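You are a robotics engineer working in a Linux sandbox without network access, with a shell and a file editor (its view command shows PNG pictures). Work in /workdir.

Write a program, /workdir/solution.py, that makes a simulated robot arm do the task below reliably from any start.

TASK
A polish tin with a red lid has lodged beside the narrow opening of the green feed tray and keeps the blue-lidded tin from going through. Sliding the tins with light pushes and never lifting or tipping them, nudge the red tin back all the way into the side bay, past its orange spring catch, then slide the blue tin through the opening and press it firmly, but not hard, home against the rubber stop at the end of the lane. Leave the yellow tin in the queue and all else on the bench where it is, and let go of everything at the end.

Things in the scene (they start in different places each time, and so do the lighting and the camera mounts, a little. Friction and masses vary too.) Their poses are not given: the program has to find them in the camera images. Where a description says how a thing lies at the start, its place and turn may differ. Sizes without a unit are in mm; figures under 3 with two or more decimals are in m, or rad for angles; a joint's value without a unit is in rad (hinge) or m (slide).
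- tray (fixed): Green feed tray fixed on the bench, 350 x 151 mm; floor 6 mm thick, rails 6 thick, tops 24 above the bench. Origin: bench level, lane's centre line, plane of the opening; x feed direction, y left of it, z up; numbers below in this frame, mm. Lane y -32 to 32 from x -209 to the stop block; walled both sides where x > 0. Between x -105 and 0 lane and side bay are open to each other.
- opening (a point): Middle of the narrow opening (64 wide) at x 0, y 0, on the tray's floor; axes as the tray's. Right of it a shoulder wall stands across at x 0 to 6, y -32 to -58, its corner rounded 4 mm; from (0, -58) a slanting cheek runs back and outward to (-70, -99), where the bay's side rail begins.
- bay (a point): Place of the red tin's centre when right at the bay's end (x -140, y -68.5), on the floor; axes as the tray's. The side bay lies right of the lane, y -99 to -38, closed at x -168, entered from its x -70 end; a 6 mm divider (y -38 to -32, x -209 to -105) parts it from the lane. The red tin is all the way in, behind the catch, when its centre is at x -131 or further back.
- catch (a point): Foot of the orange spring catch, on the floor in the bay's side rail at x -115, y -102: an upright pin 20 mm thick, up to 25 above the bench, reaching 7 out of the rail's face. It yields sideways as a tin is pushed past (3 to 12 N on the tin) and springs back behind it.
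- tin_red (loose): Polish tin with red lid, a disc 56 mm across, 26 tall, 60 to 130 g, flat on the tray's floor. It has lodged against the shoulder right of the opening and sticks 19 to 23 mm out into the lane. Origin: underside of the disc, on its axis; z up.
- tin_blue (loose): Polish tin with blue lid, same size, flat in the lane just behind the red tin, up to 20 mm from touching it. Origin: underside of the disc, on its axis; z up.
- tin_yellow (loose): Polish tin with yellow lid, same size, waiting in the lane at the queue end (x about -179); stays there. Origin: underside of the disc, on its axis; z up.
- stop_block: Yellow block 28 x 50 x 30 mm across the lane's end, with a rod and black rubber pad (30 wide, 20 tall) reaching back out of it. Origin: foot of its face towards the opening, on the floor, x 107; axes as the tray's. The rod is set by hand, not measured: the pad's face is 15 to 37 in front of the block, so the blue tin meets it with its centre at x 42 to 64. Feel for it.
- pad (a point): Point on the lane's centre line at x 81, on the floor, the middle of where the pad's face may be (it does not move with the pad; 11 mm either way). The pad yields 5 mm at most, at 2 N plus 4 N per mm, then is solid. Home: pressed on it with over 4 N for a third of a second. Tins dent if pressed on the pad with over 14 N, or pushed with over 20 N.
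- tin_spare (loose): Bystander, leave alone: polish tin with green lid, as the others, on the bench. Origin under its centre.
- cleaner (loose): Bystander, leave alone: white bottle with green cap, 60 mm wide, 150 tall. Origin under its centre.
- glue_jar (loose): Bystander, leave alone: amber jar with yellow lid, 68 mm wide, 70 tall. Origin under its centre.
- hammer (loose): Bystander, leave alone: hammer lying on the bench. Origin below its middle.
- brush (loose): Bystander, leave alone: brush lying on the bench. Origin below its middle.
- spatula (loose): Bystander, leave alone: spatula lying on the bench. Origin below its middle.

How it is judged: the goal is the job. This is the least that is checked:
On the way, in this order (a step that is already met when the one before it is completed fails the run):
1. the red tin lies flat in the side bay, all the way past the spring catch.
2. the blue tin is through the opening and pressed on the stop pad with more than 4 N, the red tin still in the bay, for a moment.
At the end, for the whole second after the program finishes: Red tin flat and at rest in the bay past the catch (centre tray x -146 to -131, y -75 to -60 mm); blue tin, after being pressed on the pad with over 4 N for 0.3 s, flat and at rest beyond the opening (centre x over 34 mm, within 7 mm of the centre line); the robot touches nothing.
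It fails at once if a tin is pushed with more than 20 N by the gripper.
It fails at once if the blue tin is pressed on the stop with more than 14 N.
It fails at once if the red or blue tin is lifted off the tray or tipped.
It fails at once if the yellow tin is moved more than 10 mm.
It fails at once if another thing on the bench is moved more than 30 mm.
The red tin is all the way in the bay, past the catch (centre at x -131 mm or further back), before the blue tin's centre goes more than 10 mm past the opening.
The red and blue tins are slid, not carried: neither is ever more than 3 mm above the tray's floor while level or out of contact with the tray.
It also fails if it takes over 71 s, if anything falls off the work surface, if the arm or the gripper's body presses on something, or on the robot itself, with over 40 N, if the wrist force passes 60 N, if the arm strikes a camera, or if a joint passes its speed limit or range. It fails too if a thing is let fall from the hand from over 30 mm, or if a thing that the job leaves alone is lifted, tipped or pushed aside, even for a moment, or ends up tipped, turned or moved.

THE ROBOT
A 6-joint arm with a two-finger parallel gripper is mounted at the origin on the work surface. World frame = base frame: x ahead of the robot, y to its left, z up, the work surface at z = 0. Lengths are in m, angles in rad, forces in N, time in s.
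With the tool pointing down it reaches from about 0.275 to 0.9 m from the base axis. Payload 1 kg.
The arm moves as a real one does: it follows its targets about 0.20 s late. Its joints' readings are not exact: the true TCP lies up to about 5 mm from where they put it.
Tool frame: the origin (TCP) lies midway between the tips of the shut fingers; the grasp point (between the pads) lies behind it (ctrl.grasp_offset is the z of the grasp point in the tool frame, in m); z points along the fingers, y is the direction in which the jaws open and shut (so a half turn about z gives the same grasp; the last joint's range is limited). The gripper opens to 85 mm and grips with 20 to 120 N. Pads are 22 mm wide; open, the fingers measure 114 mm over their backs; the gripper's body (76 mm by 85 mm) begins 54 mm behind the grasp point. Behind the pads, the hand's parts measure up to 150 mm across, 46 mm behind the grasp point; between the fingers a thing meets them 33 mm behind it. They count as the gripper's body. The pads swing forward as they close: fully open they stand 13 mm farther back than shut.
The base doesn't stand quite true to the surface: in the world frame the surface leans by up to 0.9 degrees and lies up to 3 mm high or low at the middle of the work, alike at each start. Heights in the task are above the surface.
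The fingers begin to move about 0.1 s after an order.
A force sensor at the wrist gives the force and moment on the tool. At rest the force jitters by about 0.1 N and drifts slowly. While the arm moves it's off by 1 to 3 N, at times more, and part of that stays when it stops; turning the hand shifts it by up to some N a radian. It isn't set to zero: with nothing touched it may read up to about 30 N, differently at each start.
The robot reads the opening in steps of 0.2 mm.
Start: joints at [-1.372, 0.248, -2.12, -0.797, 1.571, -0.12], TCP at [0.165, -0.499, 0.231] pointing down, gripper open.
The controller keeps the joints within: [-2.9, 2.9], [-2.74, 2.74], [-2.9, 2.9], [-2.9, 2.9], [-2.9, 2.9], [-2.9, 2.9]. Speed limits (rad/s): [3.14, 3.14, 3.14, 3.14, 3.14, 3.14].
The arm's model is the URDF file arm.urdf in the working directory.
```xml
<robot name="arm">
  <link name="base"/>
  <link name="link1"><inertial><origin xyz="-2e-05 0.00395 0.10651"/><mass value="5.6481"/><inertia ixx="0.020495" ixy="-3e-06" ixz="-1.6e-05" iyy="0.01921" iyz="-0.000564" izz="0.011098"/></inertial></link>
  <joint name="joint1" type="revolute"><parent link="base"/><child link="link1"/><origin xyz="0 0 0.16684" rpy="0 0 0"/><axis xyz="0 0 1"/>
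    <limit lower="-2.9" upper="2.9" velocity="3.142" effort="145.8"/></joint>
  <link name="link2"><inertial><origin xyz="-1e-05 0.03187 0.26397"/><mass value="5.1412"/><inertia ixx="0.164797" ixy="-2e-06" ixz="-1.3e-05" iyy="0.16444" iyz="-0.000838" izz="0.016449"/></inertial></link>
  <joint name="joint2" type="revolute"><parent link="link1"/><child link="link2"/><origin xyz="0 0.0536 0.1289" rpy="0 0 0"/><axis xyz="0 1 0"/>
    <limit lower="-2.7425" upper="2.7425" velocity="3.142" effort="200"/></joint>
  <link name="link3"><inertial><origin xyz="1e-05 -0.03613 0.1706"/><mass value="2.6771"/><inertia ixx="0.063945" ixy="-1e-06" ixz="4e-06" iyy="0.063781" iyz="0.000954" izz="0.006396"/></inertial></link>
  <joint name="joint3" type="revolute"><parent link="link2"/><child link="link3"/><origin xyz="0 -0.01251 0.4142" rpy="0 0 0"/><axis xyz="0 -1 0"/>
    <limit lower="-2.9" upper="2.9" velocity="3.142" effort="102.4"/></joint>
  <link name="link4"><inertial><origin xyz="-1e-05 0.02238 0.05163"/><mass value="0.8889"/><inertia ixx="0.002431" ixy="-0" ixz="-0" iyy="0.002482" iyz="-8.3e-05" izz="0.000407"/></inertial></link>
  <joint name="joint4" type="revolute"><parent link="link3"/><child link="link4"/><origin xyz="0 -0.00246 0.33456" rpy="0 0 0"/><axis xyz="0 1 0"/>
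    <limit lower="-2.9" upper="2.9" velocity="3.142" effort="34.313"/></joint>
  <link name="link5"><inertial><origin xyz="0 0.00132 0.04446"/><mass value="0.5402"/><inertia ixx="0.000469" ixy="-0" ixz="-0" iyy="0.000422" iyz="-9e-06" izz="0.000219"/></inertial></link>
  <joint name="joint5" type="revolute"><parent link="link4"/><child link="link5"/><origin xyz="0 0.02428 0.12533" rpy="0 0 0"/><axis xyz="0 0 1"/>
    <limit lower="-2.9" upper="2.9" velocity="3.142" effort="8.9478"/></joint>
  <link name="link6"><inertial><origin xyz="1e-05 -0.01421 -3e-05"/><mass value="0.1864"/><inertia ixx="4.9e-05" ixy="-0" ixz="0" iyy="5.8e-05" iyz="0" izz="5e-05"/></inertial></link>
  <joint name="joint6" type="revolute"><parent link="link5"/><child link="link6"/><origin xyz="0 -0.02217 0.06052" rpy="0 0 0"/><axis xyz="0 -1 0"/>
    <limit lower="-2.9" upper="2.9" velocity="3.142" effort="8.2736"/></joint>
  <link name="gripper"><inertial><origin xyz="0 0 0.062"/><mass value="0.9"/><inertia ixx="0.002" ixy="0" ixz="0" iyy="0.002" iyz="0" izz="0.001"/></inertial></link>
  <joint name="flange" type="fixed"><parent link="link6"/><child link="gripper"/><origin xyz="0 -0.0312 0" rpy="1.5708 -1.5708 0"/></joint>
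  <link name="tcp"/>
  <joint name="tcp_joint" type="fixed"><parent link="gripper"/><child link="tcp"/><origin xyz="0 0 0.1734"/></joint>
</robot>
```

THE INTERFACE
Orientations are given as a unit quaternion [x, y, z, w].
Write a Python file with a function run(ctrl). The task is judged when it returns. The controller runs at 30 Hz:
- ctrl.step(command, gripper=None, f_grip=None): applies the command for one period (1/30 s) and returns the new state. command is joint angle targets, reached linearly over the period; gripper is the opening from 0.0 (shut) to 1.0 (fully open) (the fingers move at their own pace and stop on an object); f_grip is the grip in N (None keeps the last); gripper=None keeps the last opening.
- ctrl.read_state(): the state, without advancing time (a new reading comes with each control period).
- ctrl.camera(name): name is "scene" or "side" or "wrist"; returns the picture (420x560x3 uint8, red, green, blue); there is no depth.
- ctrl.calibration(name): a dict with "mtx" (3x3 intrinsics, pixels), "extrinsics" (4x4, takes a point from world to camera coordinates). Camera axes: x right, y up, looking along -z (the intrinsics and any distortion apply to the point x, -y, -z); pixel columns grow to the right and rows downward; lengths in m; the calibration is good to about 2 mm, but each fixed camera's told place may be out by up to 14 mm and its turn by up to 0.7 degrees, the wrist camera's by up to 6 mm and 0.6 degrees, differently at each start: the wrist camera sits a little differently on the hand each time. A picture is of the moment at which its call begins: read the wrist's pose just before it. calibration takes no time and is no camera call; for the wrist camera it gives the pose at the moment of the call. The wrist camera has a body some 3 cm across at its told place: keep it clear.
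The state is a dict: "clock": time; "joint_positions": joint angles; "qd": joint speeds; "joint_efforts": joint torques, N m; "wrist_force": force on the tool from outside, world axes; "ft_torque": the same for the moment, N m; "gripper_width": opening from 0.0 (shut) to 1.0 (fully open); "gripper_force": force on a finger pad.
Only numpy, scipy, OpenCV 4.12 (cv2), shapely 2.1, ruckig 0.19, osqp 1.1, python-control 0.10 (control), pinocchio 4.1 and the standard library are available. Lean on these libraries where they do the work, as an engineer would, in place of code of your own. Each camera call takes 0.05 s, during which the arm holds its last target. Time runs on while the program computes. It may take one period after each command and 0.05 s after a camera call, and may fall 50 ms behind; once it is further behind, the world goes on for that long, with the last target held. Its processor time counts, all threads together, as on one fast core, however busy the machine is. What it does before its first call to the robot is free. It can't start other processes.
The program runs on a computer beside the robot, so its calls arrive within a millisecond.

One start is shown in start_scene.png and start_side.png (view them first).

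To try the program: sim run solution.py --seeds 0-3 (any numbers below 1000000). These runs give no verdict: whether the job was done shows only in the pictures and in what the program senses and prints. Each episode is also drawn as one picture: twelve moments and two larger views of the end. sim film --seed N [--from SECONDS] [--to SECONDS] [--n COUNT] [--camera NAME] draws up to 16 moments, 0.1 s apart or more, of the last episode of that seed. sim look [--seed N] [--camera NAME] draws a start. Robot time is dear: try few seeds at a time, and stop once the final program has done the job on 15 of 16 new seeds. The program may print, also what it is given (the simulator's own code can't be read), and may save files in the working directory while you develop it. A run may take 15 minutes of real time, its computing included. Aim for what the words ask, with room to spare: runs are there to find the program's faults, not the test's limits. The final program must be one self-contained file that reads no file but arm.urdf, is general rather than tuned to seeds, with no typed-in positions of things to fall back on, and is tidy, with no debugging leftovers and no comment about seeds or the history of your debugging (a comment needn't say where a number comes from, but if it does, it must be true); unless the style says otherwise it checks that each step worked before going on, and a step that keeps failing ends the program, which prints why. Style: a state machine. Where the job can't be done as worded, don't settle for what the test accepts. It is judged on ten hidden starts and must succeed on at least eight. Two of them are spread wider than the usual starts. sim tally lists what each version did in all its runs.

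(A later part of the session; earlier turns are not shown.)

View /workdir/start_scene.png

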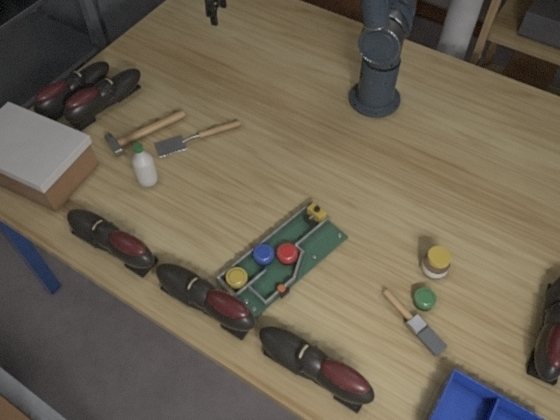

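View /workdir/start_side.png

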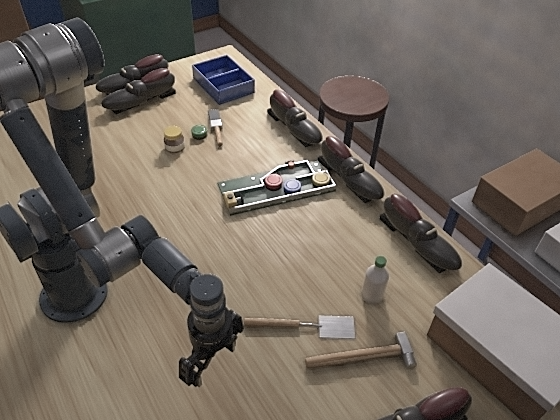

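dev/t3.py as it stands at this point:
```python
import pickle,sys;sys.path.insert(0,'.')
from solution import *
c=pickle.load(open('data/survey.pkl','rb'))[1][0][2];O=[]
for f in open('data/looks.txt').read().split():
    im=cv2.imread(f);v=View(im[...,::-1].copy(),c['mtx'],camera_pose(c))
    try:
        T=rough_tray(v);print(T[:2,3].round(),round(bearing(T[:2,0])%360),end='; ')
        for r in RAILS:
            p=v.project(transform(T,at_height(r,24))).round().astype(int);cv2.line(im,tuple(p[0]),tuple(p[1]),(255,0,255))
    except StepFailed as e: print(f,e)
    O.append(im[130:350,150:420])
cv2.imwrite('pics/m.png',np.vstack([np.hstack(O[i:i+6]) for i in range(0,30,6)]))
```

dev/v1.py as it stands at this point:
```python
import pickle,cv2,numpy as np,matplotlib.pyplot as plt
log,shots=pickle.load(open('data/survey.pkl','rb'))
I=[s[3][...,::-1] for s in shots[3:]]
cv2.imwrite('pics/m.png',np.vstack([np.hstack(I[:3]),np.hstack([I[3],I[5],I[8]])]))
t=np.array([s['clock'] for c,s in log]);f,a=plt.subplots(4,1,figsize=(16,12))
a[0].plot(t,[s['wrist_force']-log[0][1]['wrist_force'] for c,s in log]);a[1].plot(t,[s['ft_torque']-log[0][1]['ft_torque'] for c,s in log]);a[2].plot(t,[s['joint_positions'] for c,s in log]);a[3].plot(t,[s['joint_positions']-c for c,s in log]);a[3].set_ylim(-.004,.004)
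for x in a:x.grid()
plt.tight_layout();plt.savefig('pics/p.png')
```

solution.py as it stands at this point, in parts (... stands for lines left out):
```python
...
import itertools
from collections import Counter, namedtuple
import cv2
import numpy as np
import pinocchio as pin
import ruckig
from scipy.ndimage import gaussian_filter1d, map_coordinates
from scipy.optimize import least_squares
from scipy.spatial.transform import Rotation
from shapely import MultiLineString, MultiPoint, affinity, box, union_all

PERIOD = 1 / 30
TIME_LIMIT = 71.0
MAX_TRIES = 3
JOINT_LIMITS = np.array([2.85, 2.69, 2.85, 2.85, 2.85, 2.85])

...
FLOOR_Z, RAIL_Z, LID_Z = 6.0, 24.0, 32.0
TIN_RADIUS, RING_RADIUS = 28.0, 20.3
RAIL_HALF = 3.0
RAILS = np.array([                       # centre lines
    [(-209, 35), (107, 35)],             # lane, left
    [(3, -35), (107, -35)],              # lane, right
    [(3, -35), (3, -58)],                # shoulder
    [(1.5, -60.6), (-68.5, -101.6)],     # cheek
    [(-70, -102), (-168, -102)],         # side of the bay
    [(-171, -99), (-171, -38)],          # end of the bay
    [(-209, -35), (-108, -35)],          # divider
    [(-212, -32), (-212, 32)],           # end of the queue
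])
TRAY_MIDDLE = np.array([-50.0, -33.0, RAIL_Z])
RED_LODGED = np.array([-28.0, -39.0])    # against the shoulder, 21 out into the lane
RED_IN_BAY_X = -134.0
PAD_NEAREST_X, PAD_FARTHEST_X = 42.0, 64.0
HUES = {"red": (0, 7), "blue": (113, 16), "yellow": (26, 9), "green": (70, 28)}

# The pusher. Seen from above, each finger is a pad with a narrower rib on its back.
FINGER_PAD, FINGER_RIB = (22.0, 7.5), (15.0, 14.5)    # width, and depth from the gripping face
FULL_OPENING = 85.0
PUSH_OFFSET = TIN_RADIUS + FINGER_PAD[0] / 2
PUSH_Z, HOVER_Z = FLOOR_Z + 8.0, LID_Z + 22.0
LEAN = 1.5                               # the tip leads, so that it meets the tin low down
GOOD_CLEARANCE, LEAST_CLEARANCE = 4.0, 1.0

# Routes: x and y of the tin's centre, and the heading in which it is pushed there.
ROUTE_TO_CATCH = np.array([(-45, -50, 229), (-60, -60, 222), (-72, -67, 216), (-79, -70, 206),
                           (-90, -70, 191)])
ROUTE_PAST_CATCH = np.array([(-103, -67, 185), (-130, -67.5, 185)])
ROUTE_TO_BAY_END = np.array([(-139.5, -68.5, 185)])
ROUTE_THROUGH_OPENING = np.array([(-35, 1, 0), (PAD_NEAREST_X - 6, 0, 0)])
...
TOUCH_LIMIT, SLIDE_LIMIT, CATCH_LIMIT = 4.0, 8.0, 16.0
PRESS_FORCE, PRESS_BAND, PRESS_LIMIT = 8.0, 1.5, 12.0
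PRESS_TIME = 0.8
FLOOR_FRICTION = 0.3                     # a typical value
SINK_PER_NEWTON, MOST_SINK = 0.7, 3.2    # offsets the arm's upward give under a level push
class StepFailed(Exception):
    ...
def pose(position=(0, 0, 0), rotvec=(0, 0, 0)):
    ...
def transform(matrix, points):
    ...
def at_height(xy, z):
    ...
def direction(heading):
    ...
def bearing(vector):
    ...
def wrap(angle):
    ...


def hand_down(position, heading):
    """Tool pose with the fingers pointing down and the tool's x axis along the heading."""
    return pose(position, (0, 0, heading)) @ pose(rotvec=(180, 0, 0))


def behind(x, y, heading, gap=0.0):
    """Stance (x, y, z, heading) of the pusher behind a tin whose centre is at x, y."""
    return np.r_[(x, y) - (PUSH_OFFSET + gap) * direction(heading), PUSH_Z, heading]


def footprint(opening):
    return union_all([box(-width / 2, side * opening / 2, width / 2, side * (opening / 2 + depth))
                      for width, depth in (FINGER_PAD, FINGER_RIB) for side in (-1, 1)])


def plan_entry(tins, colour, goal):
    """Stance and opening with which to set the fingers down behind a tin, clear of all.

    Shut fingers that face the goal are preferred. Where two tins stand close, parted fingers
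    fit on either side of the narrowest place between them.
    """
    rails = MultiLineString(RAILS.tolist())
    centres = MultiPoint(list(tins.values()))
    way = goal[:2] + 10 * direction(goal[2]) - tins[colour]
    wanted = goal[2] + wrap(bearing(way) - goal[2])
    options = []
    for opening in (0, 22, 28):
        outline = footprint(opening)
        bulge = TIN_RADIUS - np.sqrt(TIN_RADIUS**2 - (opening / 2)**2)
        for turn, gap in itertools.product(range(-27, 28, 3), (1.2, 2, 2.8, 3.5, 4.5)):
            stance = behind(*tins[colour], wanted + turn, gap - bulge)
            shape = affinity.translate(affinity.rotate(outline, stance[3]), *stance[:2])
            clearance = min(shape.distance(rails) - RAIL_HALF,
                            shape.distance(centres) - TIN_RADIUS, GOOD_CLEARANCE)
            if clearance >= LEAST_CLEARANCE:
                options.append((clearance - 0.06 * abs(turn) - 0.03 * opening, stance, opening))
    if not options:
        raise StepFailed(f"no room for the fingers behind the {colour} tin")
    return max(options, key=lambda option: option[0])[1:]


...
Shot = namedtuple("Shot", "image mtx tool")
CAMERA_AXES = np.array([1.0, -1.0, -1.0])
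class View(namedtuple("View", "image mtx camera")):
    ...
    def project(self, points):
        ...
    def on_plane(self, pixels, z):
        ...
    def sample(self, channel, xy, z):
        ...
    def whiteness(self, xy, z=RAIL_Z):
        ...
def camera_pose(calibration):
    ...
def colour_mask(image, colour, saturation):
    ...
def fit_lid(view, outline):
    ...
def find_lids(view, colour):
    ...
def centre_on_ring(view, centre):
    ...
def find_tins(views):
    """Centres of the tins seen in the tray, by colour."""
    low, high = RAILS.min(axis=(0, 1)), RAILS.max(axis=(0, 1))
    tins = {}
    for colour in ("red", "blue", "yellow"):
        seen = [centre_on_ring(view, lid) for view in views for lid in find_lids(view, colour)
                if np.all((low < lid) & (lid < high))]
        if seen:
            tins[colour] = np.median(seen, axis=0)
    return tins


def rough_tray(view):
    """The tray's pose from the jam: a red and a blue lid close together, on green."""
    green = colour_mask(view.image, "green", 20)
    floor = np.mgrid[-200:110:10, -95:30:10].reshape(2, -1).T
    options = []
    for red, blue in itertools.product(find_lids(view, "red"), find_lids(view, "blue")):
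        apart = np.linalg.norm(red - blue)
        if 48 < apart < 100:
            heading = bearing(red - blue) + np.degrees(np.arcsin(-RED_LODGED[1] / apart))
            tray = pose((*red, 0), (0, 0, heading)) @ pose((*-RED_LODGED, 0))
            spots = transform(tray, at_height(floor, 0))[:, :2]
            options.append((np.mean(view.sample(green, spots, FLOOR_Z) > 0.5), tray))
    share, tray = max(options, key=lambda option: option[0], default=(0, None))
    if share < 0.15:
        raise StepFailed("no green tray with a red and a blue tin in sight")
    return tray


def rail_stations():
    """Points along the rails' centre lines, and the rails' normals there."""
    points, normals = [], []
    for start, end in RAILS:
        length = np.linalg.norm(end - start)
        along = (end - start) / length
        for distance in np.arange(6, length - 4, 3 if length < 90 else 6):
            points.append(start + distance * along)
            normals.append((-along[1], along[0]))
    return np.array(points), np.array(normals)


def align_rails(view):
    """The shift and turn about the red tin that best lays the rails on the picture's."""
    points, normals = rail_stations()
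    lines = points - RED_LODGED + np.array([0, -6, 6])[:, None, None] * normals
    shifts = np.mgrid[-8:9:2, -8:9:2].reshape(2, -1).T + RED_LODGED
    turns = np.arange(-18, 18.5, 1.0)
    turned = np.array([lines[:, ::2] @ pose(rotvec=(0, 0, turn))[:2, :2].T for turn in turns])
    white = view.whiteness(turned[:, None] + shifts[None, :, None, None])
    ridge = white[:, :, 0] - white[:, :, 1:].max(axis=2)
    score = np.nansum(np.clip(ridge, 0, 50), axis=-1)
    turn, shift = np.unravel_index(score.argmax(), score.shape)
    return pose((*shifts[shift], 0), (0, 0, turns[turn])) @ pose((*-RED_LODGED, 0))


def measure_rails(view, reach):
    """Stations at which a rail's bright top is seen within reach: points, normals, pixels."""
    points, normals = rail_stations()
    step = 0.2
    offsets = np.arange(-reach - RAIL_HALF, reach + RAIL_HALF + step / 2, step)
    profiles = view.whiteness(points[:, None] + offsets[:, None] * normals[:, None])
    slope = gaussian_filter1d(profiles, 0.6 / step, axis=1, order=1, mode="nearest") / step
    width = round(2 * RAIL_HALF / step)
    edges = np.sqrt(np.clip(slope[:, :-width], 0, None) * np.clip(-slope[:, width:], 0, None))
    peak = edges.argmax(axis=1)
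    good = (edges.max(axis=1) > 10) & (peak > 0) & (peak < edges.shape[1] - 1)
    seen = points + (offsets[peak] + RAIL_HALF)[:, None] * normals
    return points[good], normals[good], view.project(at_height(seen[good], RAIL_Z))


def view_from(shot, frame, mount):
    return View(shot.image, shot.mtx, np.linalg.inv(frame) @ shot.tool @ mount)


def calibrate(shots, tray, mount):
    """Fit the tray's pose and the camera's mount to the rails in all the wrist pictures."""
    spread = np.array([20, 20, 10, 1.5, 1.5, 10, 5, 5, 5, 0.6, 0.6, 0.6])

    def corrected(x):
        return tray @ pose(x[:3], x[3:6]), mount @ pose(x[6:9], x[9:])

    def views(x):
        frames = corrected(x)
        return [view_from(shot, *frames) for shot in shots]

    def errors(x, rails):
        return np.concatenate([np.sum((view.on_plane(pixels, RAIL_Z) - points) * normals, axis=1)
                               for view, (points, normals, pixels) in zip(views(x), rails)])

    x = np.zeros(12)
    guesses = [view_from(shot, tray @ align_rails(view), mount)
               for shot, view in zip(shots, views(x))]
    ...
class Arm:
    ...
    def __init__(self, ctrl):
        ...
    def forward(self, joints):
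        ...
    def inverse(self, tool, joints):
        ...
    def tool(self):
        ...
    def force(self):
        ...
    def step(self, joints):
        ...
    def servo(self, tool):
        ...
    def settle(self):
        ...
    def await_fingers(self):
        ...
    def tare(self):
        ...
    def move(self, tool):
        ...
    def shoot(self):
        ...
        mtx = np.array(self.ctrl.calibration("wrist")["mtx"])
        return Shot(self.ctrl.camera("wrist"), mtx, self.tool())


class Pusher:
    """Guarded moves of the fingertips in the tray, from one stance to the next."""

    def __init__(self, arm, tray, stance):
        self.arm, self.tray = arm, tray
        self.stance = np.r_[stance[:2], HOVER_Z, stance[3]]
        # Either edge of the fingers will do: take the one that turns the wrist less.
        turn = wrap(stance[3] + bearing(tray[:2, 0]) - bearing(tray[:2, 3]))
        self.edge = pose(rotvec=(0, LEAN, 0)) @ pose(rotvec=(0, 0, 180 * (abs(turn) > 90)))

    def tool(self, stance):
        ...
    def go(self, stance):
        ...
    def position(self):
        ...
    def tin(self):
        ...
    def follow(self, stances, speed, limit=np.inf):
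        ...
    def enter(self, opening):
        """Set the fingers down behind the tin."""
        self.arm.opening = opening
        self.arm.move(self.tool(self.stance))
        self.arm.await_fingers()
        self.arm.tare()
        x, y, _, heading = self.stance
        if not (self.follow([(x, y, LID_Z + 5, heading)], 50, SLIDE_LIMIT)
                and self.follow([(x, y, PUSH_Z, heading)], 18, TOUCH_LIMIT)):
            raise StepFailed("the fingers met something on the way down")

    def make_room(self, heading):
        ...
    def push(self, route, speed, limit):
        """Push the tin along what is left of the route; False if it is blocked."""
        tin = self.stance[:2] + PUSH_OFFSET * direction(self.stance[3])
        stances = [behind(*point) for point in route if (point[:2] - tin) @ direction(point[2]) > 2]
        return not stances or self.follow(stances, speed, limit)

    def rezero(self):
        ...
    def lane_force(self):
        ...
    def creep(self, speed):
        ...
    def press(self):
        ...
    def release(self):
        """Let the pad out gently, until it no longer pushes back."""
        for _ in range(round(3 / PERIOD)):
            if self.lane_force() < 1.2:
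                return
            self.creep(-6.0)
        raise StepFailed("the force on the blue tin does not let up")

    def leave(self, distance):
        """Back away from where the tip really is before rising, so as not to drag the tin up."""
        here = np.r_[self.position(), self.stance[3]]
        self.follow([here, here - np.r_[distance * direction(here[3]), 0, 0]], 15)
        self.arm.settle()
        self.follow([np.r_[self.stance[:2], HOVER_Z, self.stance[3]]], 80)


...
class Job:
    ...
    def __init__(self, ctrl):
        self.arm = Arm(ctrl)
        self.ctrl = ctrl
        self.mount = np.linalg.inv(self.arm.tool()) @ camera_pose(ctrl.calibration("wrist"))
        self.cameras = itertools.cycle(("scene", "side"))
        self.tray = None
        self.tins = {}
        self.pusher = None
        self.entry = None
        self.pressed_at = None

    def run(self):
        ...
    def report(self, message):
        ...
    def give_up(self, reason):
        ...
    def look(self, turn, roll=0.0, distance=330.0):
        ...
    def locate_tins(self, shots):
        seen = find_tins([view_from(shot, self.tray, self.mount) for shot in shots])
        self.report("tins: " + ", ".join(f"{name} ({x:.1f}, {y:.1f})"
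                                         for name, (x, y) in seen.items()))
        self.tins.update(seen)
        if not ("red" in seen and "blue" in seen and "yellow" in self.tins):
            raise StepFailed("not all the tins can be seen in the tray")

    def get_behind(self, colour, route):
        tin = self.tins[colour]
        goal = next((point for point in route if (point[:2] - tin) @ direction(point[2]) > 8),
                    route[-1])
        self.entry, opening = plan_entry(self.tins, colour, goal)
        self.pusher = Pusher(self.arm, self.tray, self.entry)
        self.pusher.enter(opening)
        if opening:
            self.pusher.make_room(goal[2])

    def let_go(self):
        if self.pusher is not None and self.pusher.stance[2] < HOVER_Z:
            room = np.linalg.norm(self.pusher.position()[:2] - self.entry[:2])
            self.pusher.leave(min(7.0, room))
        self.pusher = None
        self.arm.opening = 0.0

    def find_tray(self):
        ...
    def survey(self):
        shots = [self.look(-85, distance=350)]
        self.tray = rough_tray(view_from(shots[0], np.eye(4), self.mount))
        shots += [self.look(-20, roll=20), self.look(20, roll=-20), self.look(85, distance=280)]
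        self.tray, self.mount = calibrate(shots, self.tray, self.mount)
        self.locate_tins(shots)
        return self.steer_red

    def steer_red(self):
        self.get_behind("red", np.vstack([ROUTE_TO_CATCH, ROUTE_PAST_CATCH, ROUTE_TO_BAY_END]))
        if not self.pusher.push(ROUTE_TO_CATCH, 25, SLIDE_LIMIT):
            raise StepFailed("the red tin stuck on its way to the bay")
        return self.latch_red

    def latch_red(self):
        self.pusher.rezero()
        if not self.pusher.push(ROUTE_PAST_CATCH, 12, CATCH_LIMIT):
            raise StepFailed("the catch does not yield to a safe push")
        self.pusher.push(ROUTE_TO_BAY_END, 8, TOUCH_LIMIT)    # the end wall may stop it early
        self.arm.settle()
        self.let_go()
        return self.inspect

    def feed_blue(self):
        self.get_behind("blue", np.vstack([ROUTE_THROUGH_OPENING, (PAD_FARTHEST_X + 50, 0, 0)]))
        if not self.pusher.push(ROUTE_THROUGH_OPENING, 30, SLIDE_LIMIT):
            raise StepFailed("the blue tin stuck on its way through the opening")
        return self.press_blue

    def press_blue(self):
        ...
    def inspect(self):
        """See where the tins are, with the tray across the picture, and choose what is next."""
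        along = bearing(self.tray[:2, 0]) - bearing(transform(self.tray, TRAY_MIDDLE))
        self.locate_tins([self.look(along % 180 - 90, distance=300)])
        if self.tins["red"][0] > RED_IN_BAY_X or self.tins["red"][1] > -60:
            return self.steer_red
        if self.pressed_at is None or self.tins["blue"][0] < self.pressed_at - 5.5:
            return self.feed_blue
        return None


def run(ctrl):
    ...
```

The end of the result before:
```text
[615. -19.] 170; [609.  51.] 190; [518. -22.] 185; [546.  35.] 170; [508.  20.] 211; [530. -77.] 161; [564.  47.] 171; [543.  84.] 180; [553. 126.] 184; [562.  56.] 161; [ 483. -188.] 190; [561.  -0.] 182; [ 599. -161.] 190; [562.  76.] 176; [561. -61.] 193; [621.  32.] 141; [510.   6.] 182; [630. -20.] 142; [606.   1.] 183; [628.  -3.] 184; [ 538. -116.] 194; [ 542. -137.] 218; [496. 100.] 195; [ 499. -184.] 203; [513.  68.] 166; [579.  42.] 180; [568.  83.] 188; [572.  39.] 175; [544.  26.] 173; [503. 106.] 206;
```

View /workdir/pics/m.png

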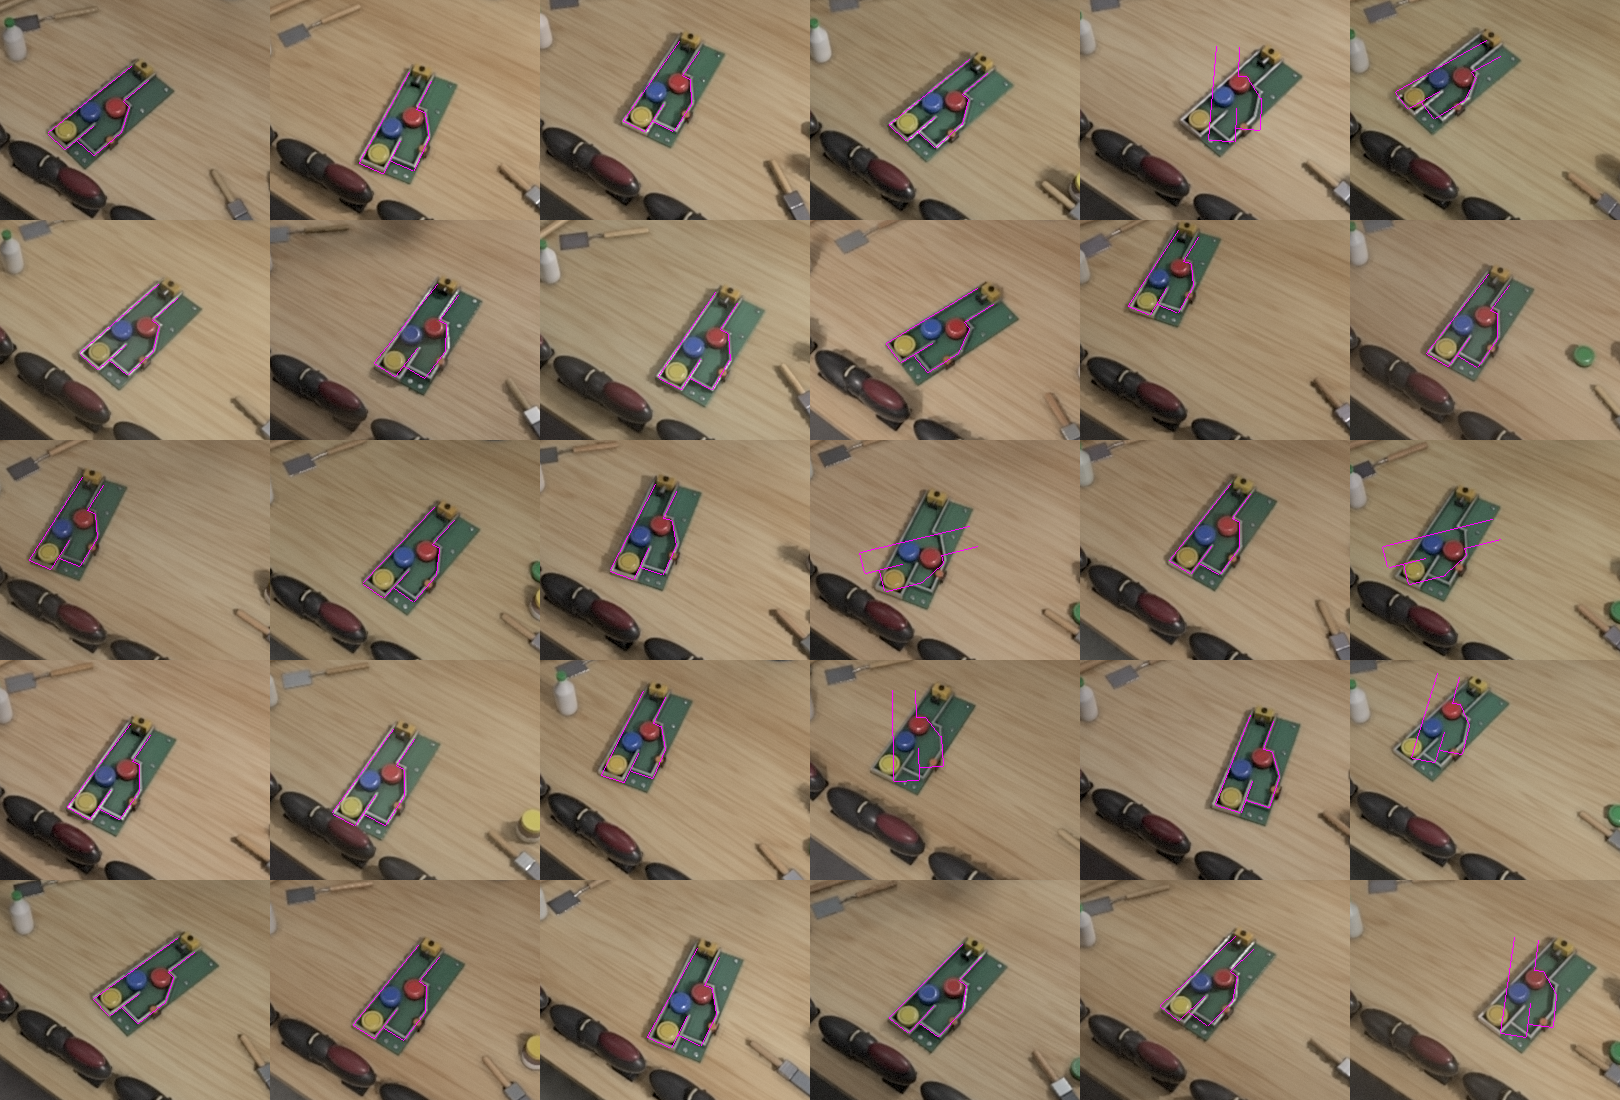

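```bash
cd /workdir; python3 - <<'EOF'
s=open('solution.py').read()
def rep(a,b):
    global s
    assert a in s,a
    s=s.replace(a,b)
def between(a,b,new):
    global s
    i=s.index(a);j=s.index(b,i);s=s[:i]+new+s[j:]
between("RED_LODGED =","RED_IN_BAY_X","")
between("def rough_tray","def rail_stations","")
between("def align_rails","def measure_rails",'''def align_rails(view):
    """The small shift and turn that best lays the rails on the picture's, and their contrast."""
    points, normals = rail_stations()
    lines = points - TRAY_MIDDLE[:2] + np.array([0, -6, 6])[:, None, None] * normals
    shifts = np.mgrid[-18:19:2, -18:19:2].reshape(2, -1).T + TRAY_MIDDLE[:2]
    turns = np.arange(-3.0, 3.5)
    turned = np.array([lines[:, ::2] @ pose(rotvec=(0, 0, turn))[:2, :2].T for turn in turns])
    white = view.whiteness(turned[:, None] + shifts[None, :, None, None])
    ridge = np.nan_to_num(white[:, :, 0] - white[:, :, 1:].max(axis=2))
    score = np.clip(ridge, 0, 50).mean(axis=-1)
    turn, shift = np.unravel_index(score.argmax(), score.shape)
    return pose((*shifts[shift], RAIL_Z), (0, 0, turns[turn])) @ pose(-TRAY_MIDDLE), score.max()


def match_tray(view, near):
    """The best match of pale rails on green around a place: the tray's pose, and the contrast."""
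    cell, half = 3.0, 64
    ground = near + cell * np.moveaxis(np.mgrid[-110:111, -110:111][::-1], 0, -1)
    white = np.nan_to_num(view.whiteness(ground)).astype(np.float32)
    ridges = np.clip(cv2.morphologyEx(white, cv2.MORPH_TOPHAT, np.ones((5, 5))), 0, 50)
    green = view.sample(colour_mask(view.image, "green", 15), ground, FLOOR_Z) > 0.5
    ridges *= cv2.dilate(green.astype(np.uint8), np.ones((13, 13)))
    options = []
    for heading in range(0, 360, 3):
        turned = pose(rotvec=(0, 0, heading)) @ pose((*-TRAY_MIDDLE[:2], 0))
        lines = transform(turned, at_height(RAILS, 0))[..., :2] / cell + half
        template = cv2.polylines(np.zeros((2 * half + 1,) * 2, np.float32),
                                 lines.round().astype(np.int32), False, 1.0, 2)
        _, score, _, corner = cv2.minMaxLoc(cv2.matchTemplate(ridges, template, cv2.TM_CCOEFF))
        options.append((score, pose((*ground[corner[1] + half, corner[0] + half], 0)) @ turned))
    tray = max(options, key=lambda option: option[0])[1]
    change, contrast = align_rails(view._replace(camera=np.linalg.inv(tray) @ view.camera))
    return tray @ change, contrast


def rough_tray(view):
    """The tray's pose in the world frame, looked for around the blue and red lids in sight."""
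    for colour in ("blue", "red"):
        for lid in find_lids(view, colour):
            tray, contrast = match_tray(view, lid)
            if contrast > 14:
                return tray
    raise StepFailed("no green tray with tins in sight")


''')
open('solution.py','w').write(s)
EOF
for s in $(seq 230 339); do sim look --seed $s; done | awk '{print $2}' >> data/looks.txt
cat > dev/t3.py <<'EOF'
import pickle,sys,time;sys.path.insert(0,'.')
from solution import *
import matplotlib.pyplot as plt
cv2.setNumThreads(1)
sh=pickle.load(open('data/survey.pkl','rb'))[1];c=sh[0][2];O={}
print(rough_tray(View(sh[1][3],sh[1][2]['mtx'],camera_pose(sh[1][2])))[:2].round(2))
plt.figure(figsize=(16,8));C=[]
for r in RAILS: plt.plot(*r.T,'k')
for k,f in enumerate(open('data/looks.txt').read().split()):
    im=cv2.imread(f);v=View(im[...,::-1].copy(),c['mtx'],camera_pose(c))
    try:
        t=time.time();T=rough_tray(v);t=time.time()-t;v=v._replace(camera=np.linalg.inv(T)@v.camera);C.append(align_rails(v)[1])
        tins={n:l for n in('red','blue','yellow') for l in find_lids(v,n) if -212<l[0]<100 and -102<l[1]<35};O[200+k]=tins
        for n,p in tins.items(): plt.plot(*p,'o',color=n,mec='k')
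        if len(tins)<3 or np.linalg.norm(tins['red']-(-32,-39))>9 or abs(tins['blue'][1])>6: print(200+k,{n:p.round().tolist() for n,p in tins.items()});plt.plot(*np.array([tins['red'],tins['blue']]).T,'g',lw=.5)
        if abs(wrap(bearing(T[:2,0])-180))>22: print(200+k,'heading',bearing(T[:2,0]))
    except (StepFailed,KeyError) as e: print(200+k,f,e)
print(np.sort(C)[:6],np.median(C),t);pickle.dump(O,open('data/starts.pkl','wb'))
plt.axis('equal');plt.grid();plt.tight_layout();plt.savefig('pics/p.png')
EOF
python3 dev/t3.py
```

View /workdir/pics/p.png

```text
[[-9.6000e-01 -2.9000e-01  0.0000e+00  5.6417e+02]
 [ 2.9000e-01 -9.6000e-01  0.0000e+00 -4.8300e+01]]
204 {'red': [-19.0, -3.0], 'blue': [-77.0, 0.0], 'yellow': [-182.0, 0.0]}
215 {'red': [-82.0, -66.0], 'blue': [-84.0, -0.0], 'yellow': [-179.0, 3.0]}
217 {'red': [-77.0, -65.0], 'blue': [-85.0, -1.0], 'yellow': [-186.0, -0.0]}
221 {'red': [-25.0, -3.0], 'blue': [-95.0, -1.0], 'yellow': [-179.0, 2.0]}
223 {'red': [-7.0, -1.0], 'blue': [-91.0, -1.0], 'yellow': [-179.0, 1.0]}
229 {'red': [-20.0, -4.0], 'blue': [-90.0, -1.0], 'yellow': [-180.0, 3.0]}
232 {'red': [-40.0, -47.0], 'blue': [-87.0, -1.0], 'yellow': [-179.0, 4.0]}
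235 {'red': [-72.0, -58.0], 'blue': [-79.0, 3.0], 'yellow': [-178.0, -0.0]}
242 {'red': [-7.0, -1.0], 'blue': [-87.0, 1.0], 'yellow': [-184.0, -1.0]}
253 {'red': [-85.0, -64.0], 'blue': [-95.0, 0.0], 'yellow': [-177.0, 1.0]}
256 {'red': [-35.0, -44.0], 'blue': [-86.0, 2.0]}
261 {'red': [-33.0, -39.0], 'blue': [-82.0, 0.0]}
262 {'red': [-40.0, -44.0], 'blue': [-79.0, 3.0], 'yellow': [-180.0, 0.0]}
263 {'red': [-72.0, -63.0], 'blue': [-79.0, -1.0], 'yellow': [-180.0, 3.0]}
264 {'red': [-40.0, -48.0], 'blue': [-85.0, -1.0], 'yellow': [-182.0, 0.0]}
276 {'red': [-40.0, -44.0], 'blue': [-87.0, 1.0], 'yellow': [-178.0, 3.0]}
279 {'red': [-23.0, -6.0], 'blue': [-87.0, 0.0], 'yellow': [-175.0, 1.0]}
298 {'red': [-41.0, -43.0], 'blue': [-98.0, -3.0], 'yellow': [-191.0, -1.0]}
304 {'red': [-70.0, -45.0], 'blue': [29.0, -1.0], 'yellow': [-181.0, 1.0]}
305 {'red': [-21.0, -5.0], 'blue': [-90.0, 2.0], 'yellow': [-180.0, -0.0]}
308 {'red': [-74.0, -66.0], 'blue': [-83.0, -0.0], 'yellow': [-178.0, 3.0]}
[20.12487439 20.56487277 21.7662048  22.35892651 23.16947223 24.34915905] 39.15836880810173 0.21304702758789062
```

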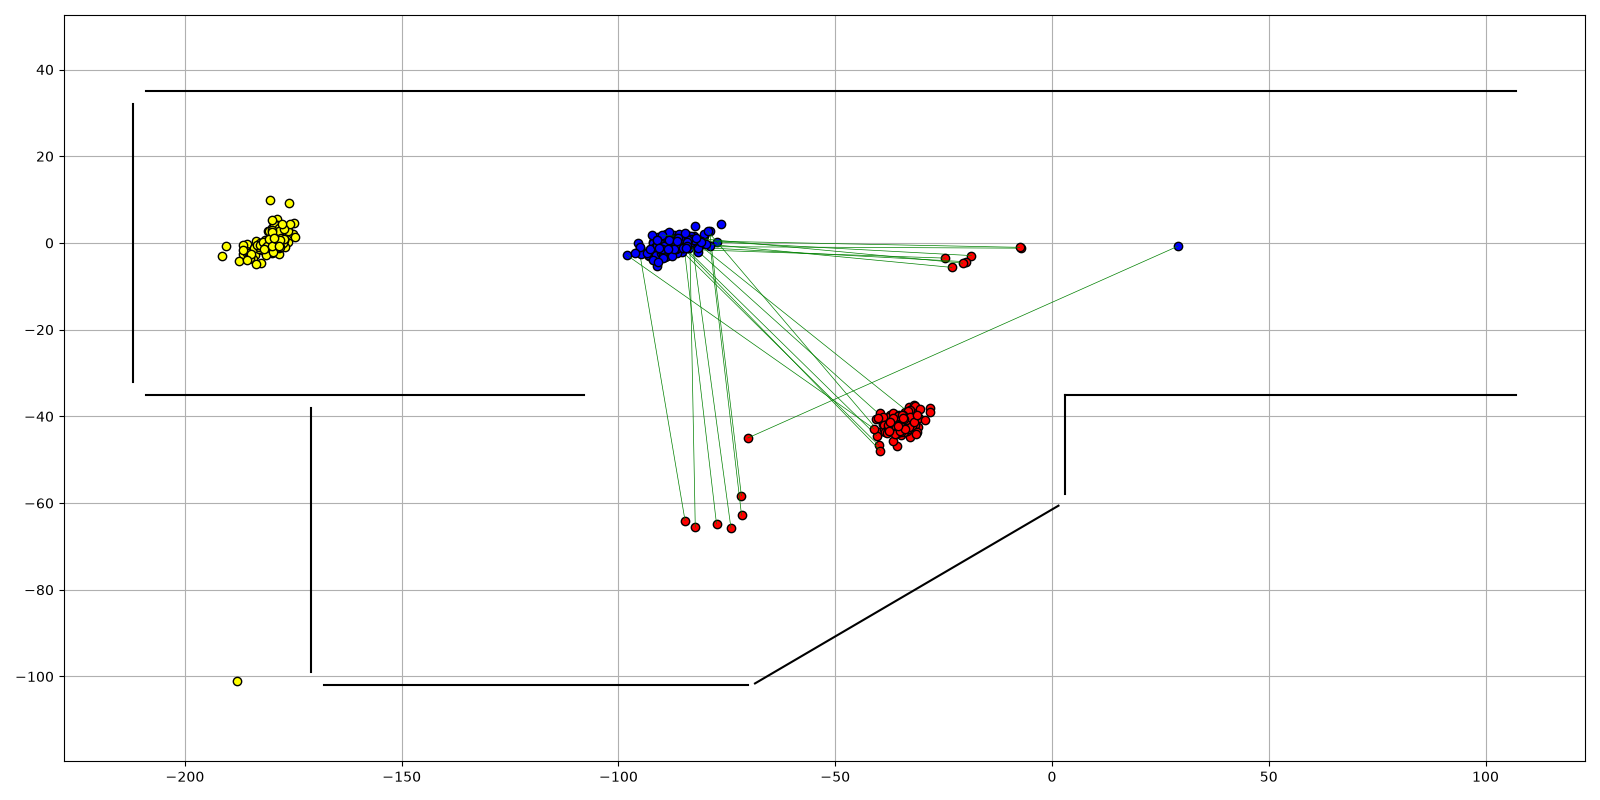

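```bash
cd /workdir; python3 - <<'EOF'
s=open('solution.py').read()
def rep(a,b):
    global s
    assert a in s,a
    s=s.replace(a,b)
def between(a,b,new):
    global s
    i=s.index(a);j=s.index(b,i);s=s[:i]+new+s[j:]
rep("import MultiLineString,","import LineString, MultiLineString,")
rep("LEAN = 1.5 ","OVER_RAIL_Z = RAIL_Z + 3.0               # clears the rails and still meets a tin's lid\nLEAN = 1.5 ")
between("# Routes:","# Forces.",'''# Routes: x and y of the tin's centre, with the pusher's height and heading there.
ROUTE_TO_CATCH = np.array([
    (-8, -2, OVER_RAIL_Z, 213), (-25, -18, OVER_RAIL_Z, 233), (-33, -33, OVER_RAIL_Z, 243),
    (-45, -50, PUSH_Z, 229), (-60, -60, PUSH_Z, 222), (-72, -67, PUSH_Z, 216),
    (-79, -70, PUSH_Z, 206), (-90, -70, PUSH_Z, 191)])
ROUTE_PAST_CATCH = np.array([(-103, -67, PUSH_Z, 185), (-130, -67.5, PUSH_Z, 185)])
BAY_END = np.array([-139.5, -68.5, PUSH_Z, 185])
ROUTE_THROUGH_OPENING = np.array([(-35, 1, PUSH_Z, 0), (PAD_NEAREST_X - 6, 0, PUSH_Z, 0)])
LANE_END = np.array([107, 0, PUSH_Z, 0])

''')
between("def behind(","def footprint",'''def behind(x, y, z, heading, gap=0.0):
    """Stance (x, y, z, heading) of the pusher behind a tin whose centre is at x, y."""
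    return np.r_[(x, y) - (PUSH_OFFSET + gap) * direction(heading), z, heading]


def ahead_of(tin, route, margin=8.0):
    """The points of a route that the tin has yet to reach."""
    return [point for point in route if (point[:2] - tin) @ direction(point[3]) > margin]


def join_red_route(tin, heading):
    """The way on to the catch. A tin on the lane's side of it is first pushed straight onto it."""
    route = ahead_of(tin, ROUTE_TO_CATCH)
    if not route or (tin - route[0][:2]) @ direction(route[0][3] - 90) < 3:
        return route
    ray = LineString([tin, tin + 60 * direction(heading)])
    crossings = get_coordinates(ray.intersection(LineString(ROUTE_TO_CATCH[:, :2])))
    if len(crossings) == 0:
        return route
    join = min(crossings, key=lambda point: np.linalg.norm(point - tin))
    return [np.r_[join, route[0][2], heading]] + ahead_of(join, route[:-1], 2) + route[-1:]


''')
rep("box, union_all","box, get_coordinates, union_all")
rep("from shapely import LineString, MultiLineString, MultiPoint, affinity, box, get_coordinates, union_all","from shapely import (LineString, MultiLineString, MultiPoint, affinity, box, get_coordinates,\n                     union_all)")
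rep('''direction(goal[2]) - tins[colour]
    wanted = goal[2] + wrap(bearing(way) - goal[2])''','''direction(goal[3]) - tins[colour]
    wanted = goal[3] + wrap(bearing(way) - goal[3])''')
rep("behind(*tins[colour], wanted","behind(*tins[colour], goal[2], wanted")
rep('''            clearance = min(shape.distance(rails) - RAIL_HALF,
                            shape.distance(centres) - TIN_RADIUS, GOOD_CLEARANCE)
''','''            clearance = min(shape.distance(centres) - TIN_RADIUS, GOOD_CLEARANCE)
            if goal[2] < RAIL_Z:
                clearance = min(shape.distance(rails) - RAIL_HALF, clearance)
''')
rep("RAILS.min(axis=(0, 1)), RAILS.max(axis=(0, 1))","RAILS.min(axis=(0, 1)) + 20, RAILS.max(axis=(0, 1)) - 20")
rep('''    def __init__(self, arm, tray, stance):
        self.arm, self.tray = arm, tray
        self.stance = np.r_[stance[:2], HOVER_Z, stance[3]]''','''    def __init__(self, arm, tray, entry):
        self.arm, self.tray, self.entry = arm, tray, entry
        self.stance = np.r_[entry[:2], HOVER_Z, entry[3]]''')
rep("turn = wrap(stance[3] +","turn = wrap(entry[3] +")
rep("self.follow([(x, y, PUSH_Z, heading)], 18","self.follow([self.entry], 18")
rep("for point in route if (point[:2] - tin) @ direction(point[2]) > 2]","for point in ahead_of(tin, route, 2)]")
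rep("def leave(self, distance):","def leave(self):")
rep('''        self.follow([here, here -''','''        distance = min(7.0, np.linalg.norm(here[:2] - self.entry[:2]))
        self.follow([here, here -''')
rep("        self.entry = None\n","")
between("    def get_behind","        self.pusher = None\n        self.arm.opening",'''    def get_behind(self, colour, route, end):
        goal = (ahead_of(self.tins[colour], route) + [end])[0]
        entry, opening = plan_entry(self.tins, colour, goal)
        self.pusher = Pusher(self.arm, self.tray, entry)
        self.pusher.enter(opening)
        if opening:
            self.pusher.make_room(goal[3])

    def let_go(self):
        if self.pusher is not None and self.pusher.stance[2] < HOVER_Z:
            self.pusher.leave()
''')
rep('''np.vstack([ROUTE_TO_CATCH, ROUTE_PAST_CATCH, ROUTE_TO_BAY_END]))
        if not self.pusher.push(ROUTE_TO_CATCH,''','''[*ROUTE_TO_CATCH, *ROUTE_PAST_CATCH], BAY_END)
        route = join_red_route(self.tins["red"], self.pusher.entry[3])
        if not self.pusher.push(route,''')
rep("push(ROUTE_TO_BAY_END,","push([BAY_END],")
rep("np.vstack([ROUTE_THROUGH_OPENING, (PAD_FARTHEST_X + 50, 0, 0)]))","ROUTE_THROUGH_OPENING, LANE_END)")
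rep('''        self.locate_tins(shots)
''','''        self.locate_tins(shots)
        if self.tins["blue"][0] > 10:
            self.report("the blue tin starts beyond the opening, so the order cannot be as asked")
''')
open('solution.py','w').write(s)
EOF
cat > dev/t4.py <<'EOF'
import sys;sys.path.insert(0,'.')
from solution import *
import matplotlib.pyplot as plt
R=MultiLineString(RAILS.tolist())
def sh(st,o): return affinity.translate(affinity.rotate(footprint(o), st[3]), *st[:2])
C=[((-19,-3),(-77,0)),((-25,-3),(-95,0)),((-7,0),(-87,0)),((8,0),(-87,0)),((-28,-41),(-70,0)),((-28,-37),(-75,0)),((-39,-39),(-85,0)),((-30,-25),(-85,0)),((-72,-58),(-79,3)),((-85,-64),(-95,0)),((-74,-66),(-83,0)),((-70,-45),(29,0))]
f,A=plt.subplots(4,3,figsize=(18,14))
for (r,b),a in zip(C,A.flat):
    T=dict(red=np.array(r,float),blue=np.array(b,float),yellow=np.array([-179.,0]))
    st,o=plan_entry(T,'red',(ahead_of(T['red'],[*ROUTE_TO_CATCH,*ROUTE_PAST_CATCH]))[0]);ro=join_red_route(T['red'],st[3])+list(ROUTE_PAST_CATCH)
    P=np.array([st]+[behind(*p) for p in ro]);Q=[p+(q-p)*u for p,q in zip(P,P[1:]) for u in np.linspace(0,1,10)]
    a.set_title(f"{r} o{o} rail {min(sh(q,0).distance(R)-3 for q in Q if q[2]<26.9):.1f} blue {min(sh(q,0).distance(MultiPoint([b]))-28 for q in Q):.1f}")
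    for l in RAILS:a.plot(*l.T,'k',lw=4)
    for p in P:a.plot(*sh(p,0).exterior.xy,'c' if p[2]>20 else 'g')
    a.plot(*np.array([r]+[p[:2] for p in ro]).T,'r.-');a.add_patch(plt.Circle(r,28,color='r',alpha=.3));a.add_patch(plt.Circle(b,28,color='b',alpha=.3));a.set_aspect(1);a.set_xlim(-175,80)
plt.tight_layout();plt.savefig('pics/p.png',dpi=85)
EOF
python3 dev/t4.py
```

View /workdir/pics/p.png

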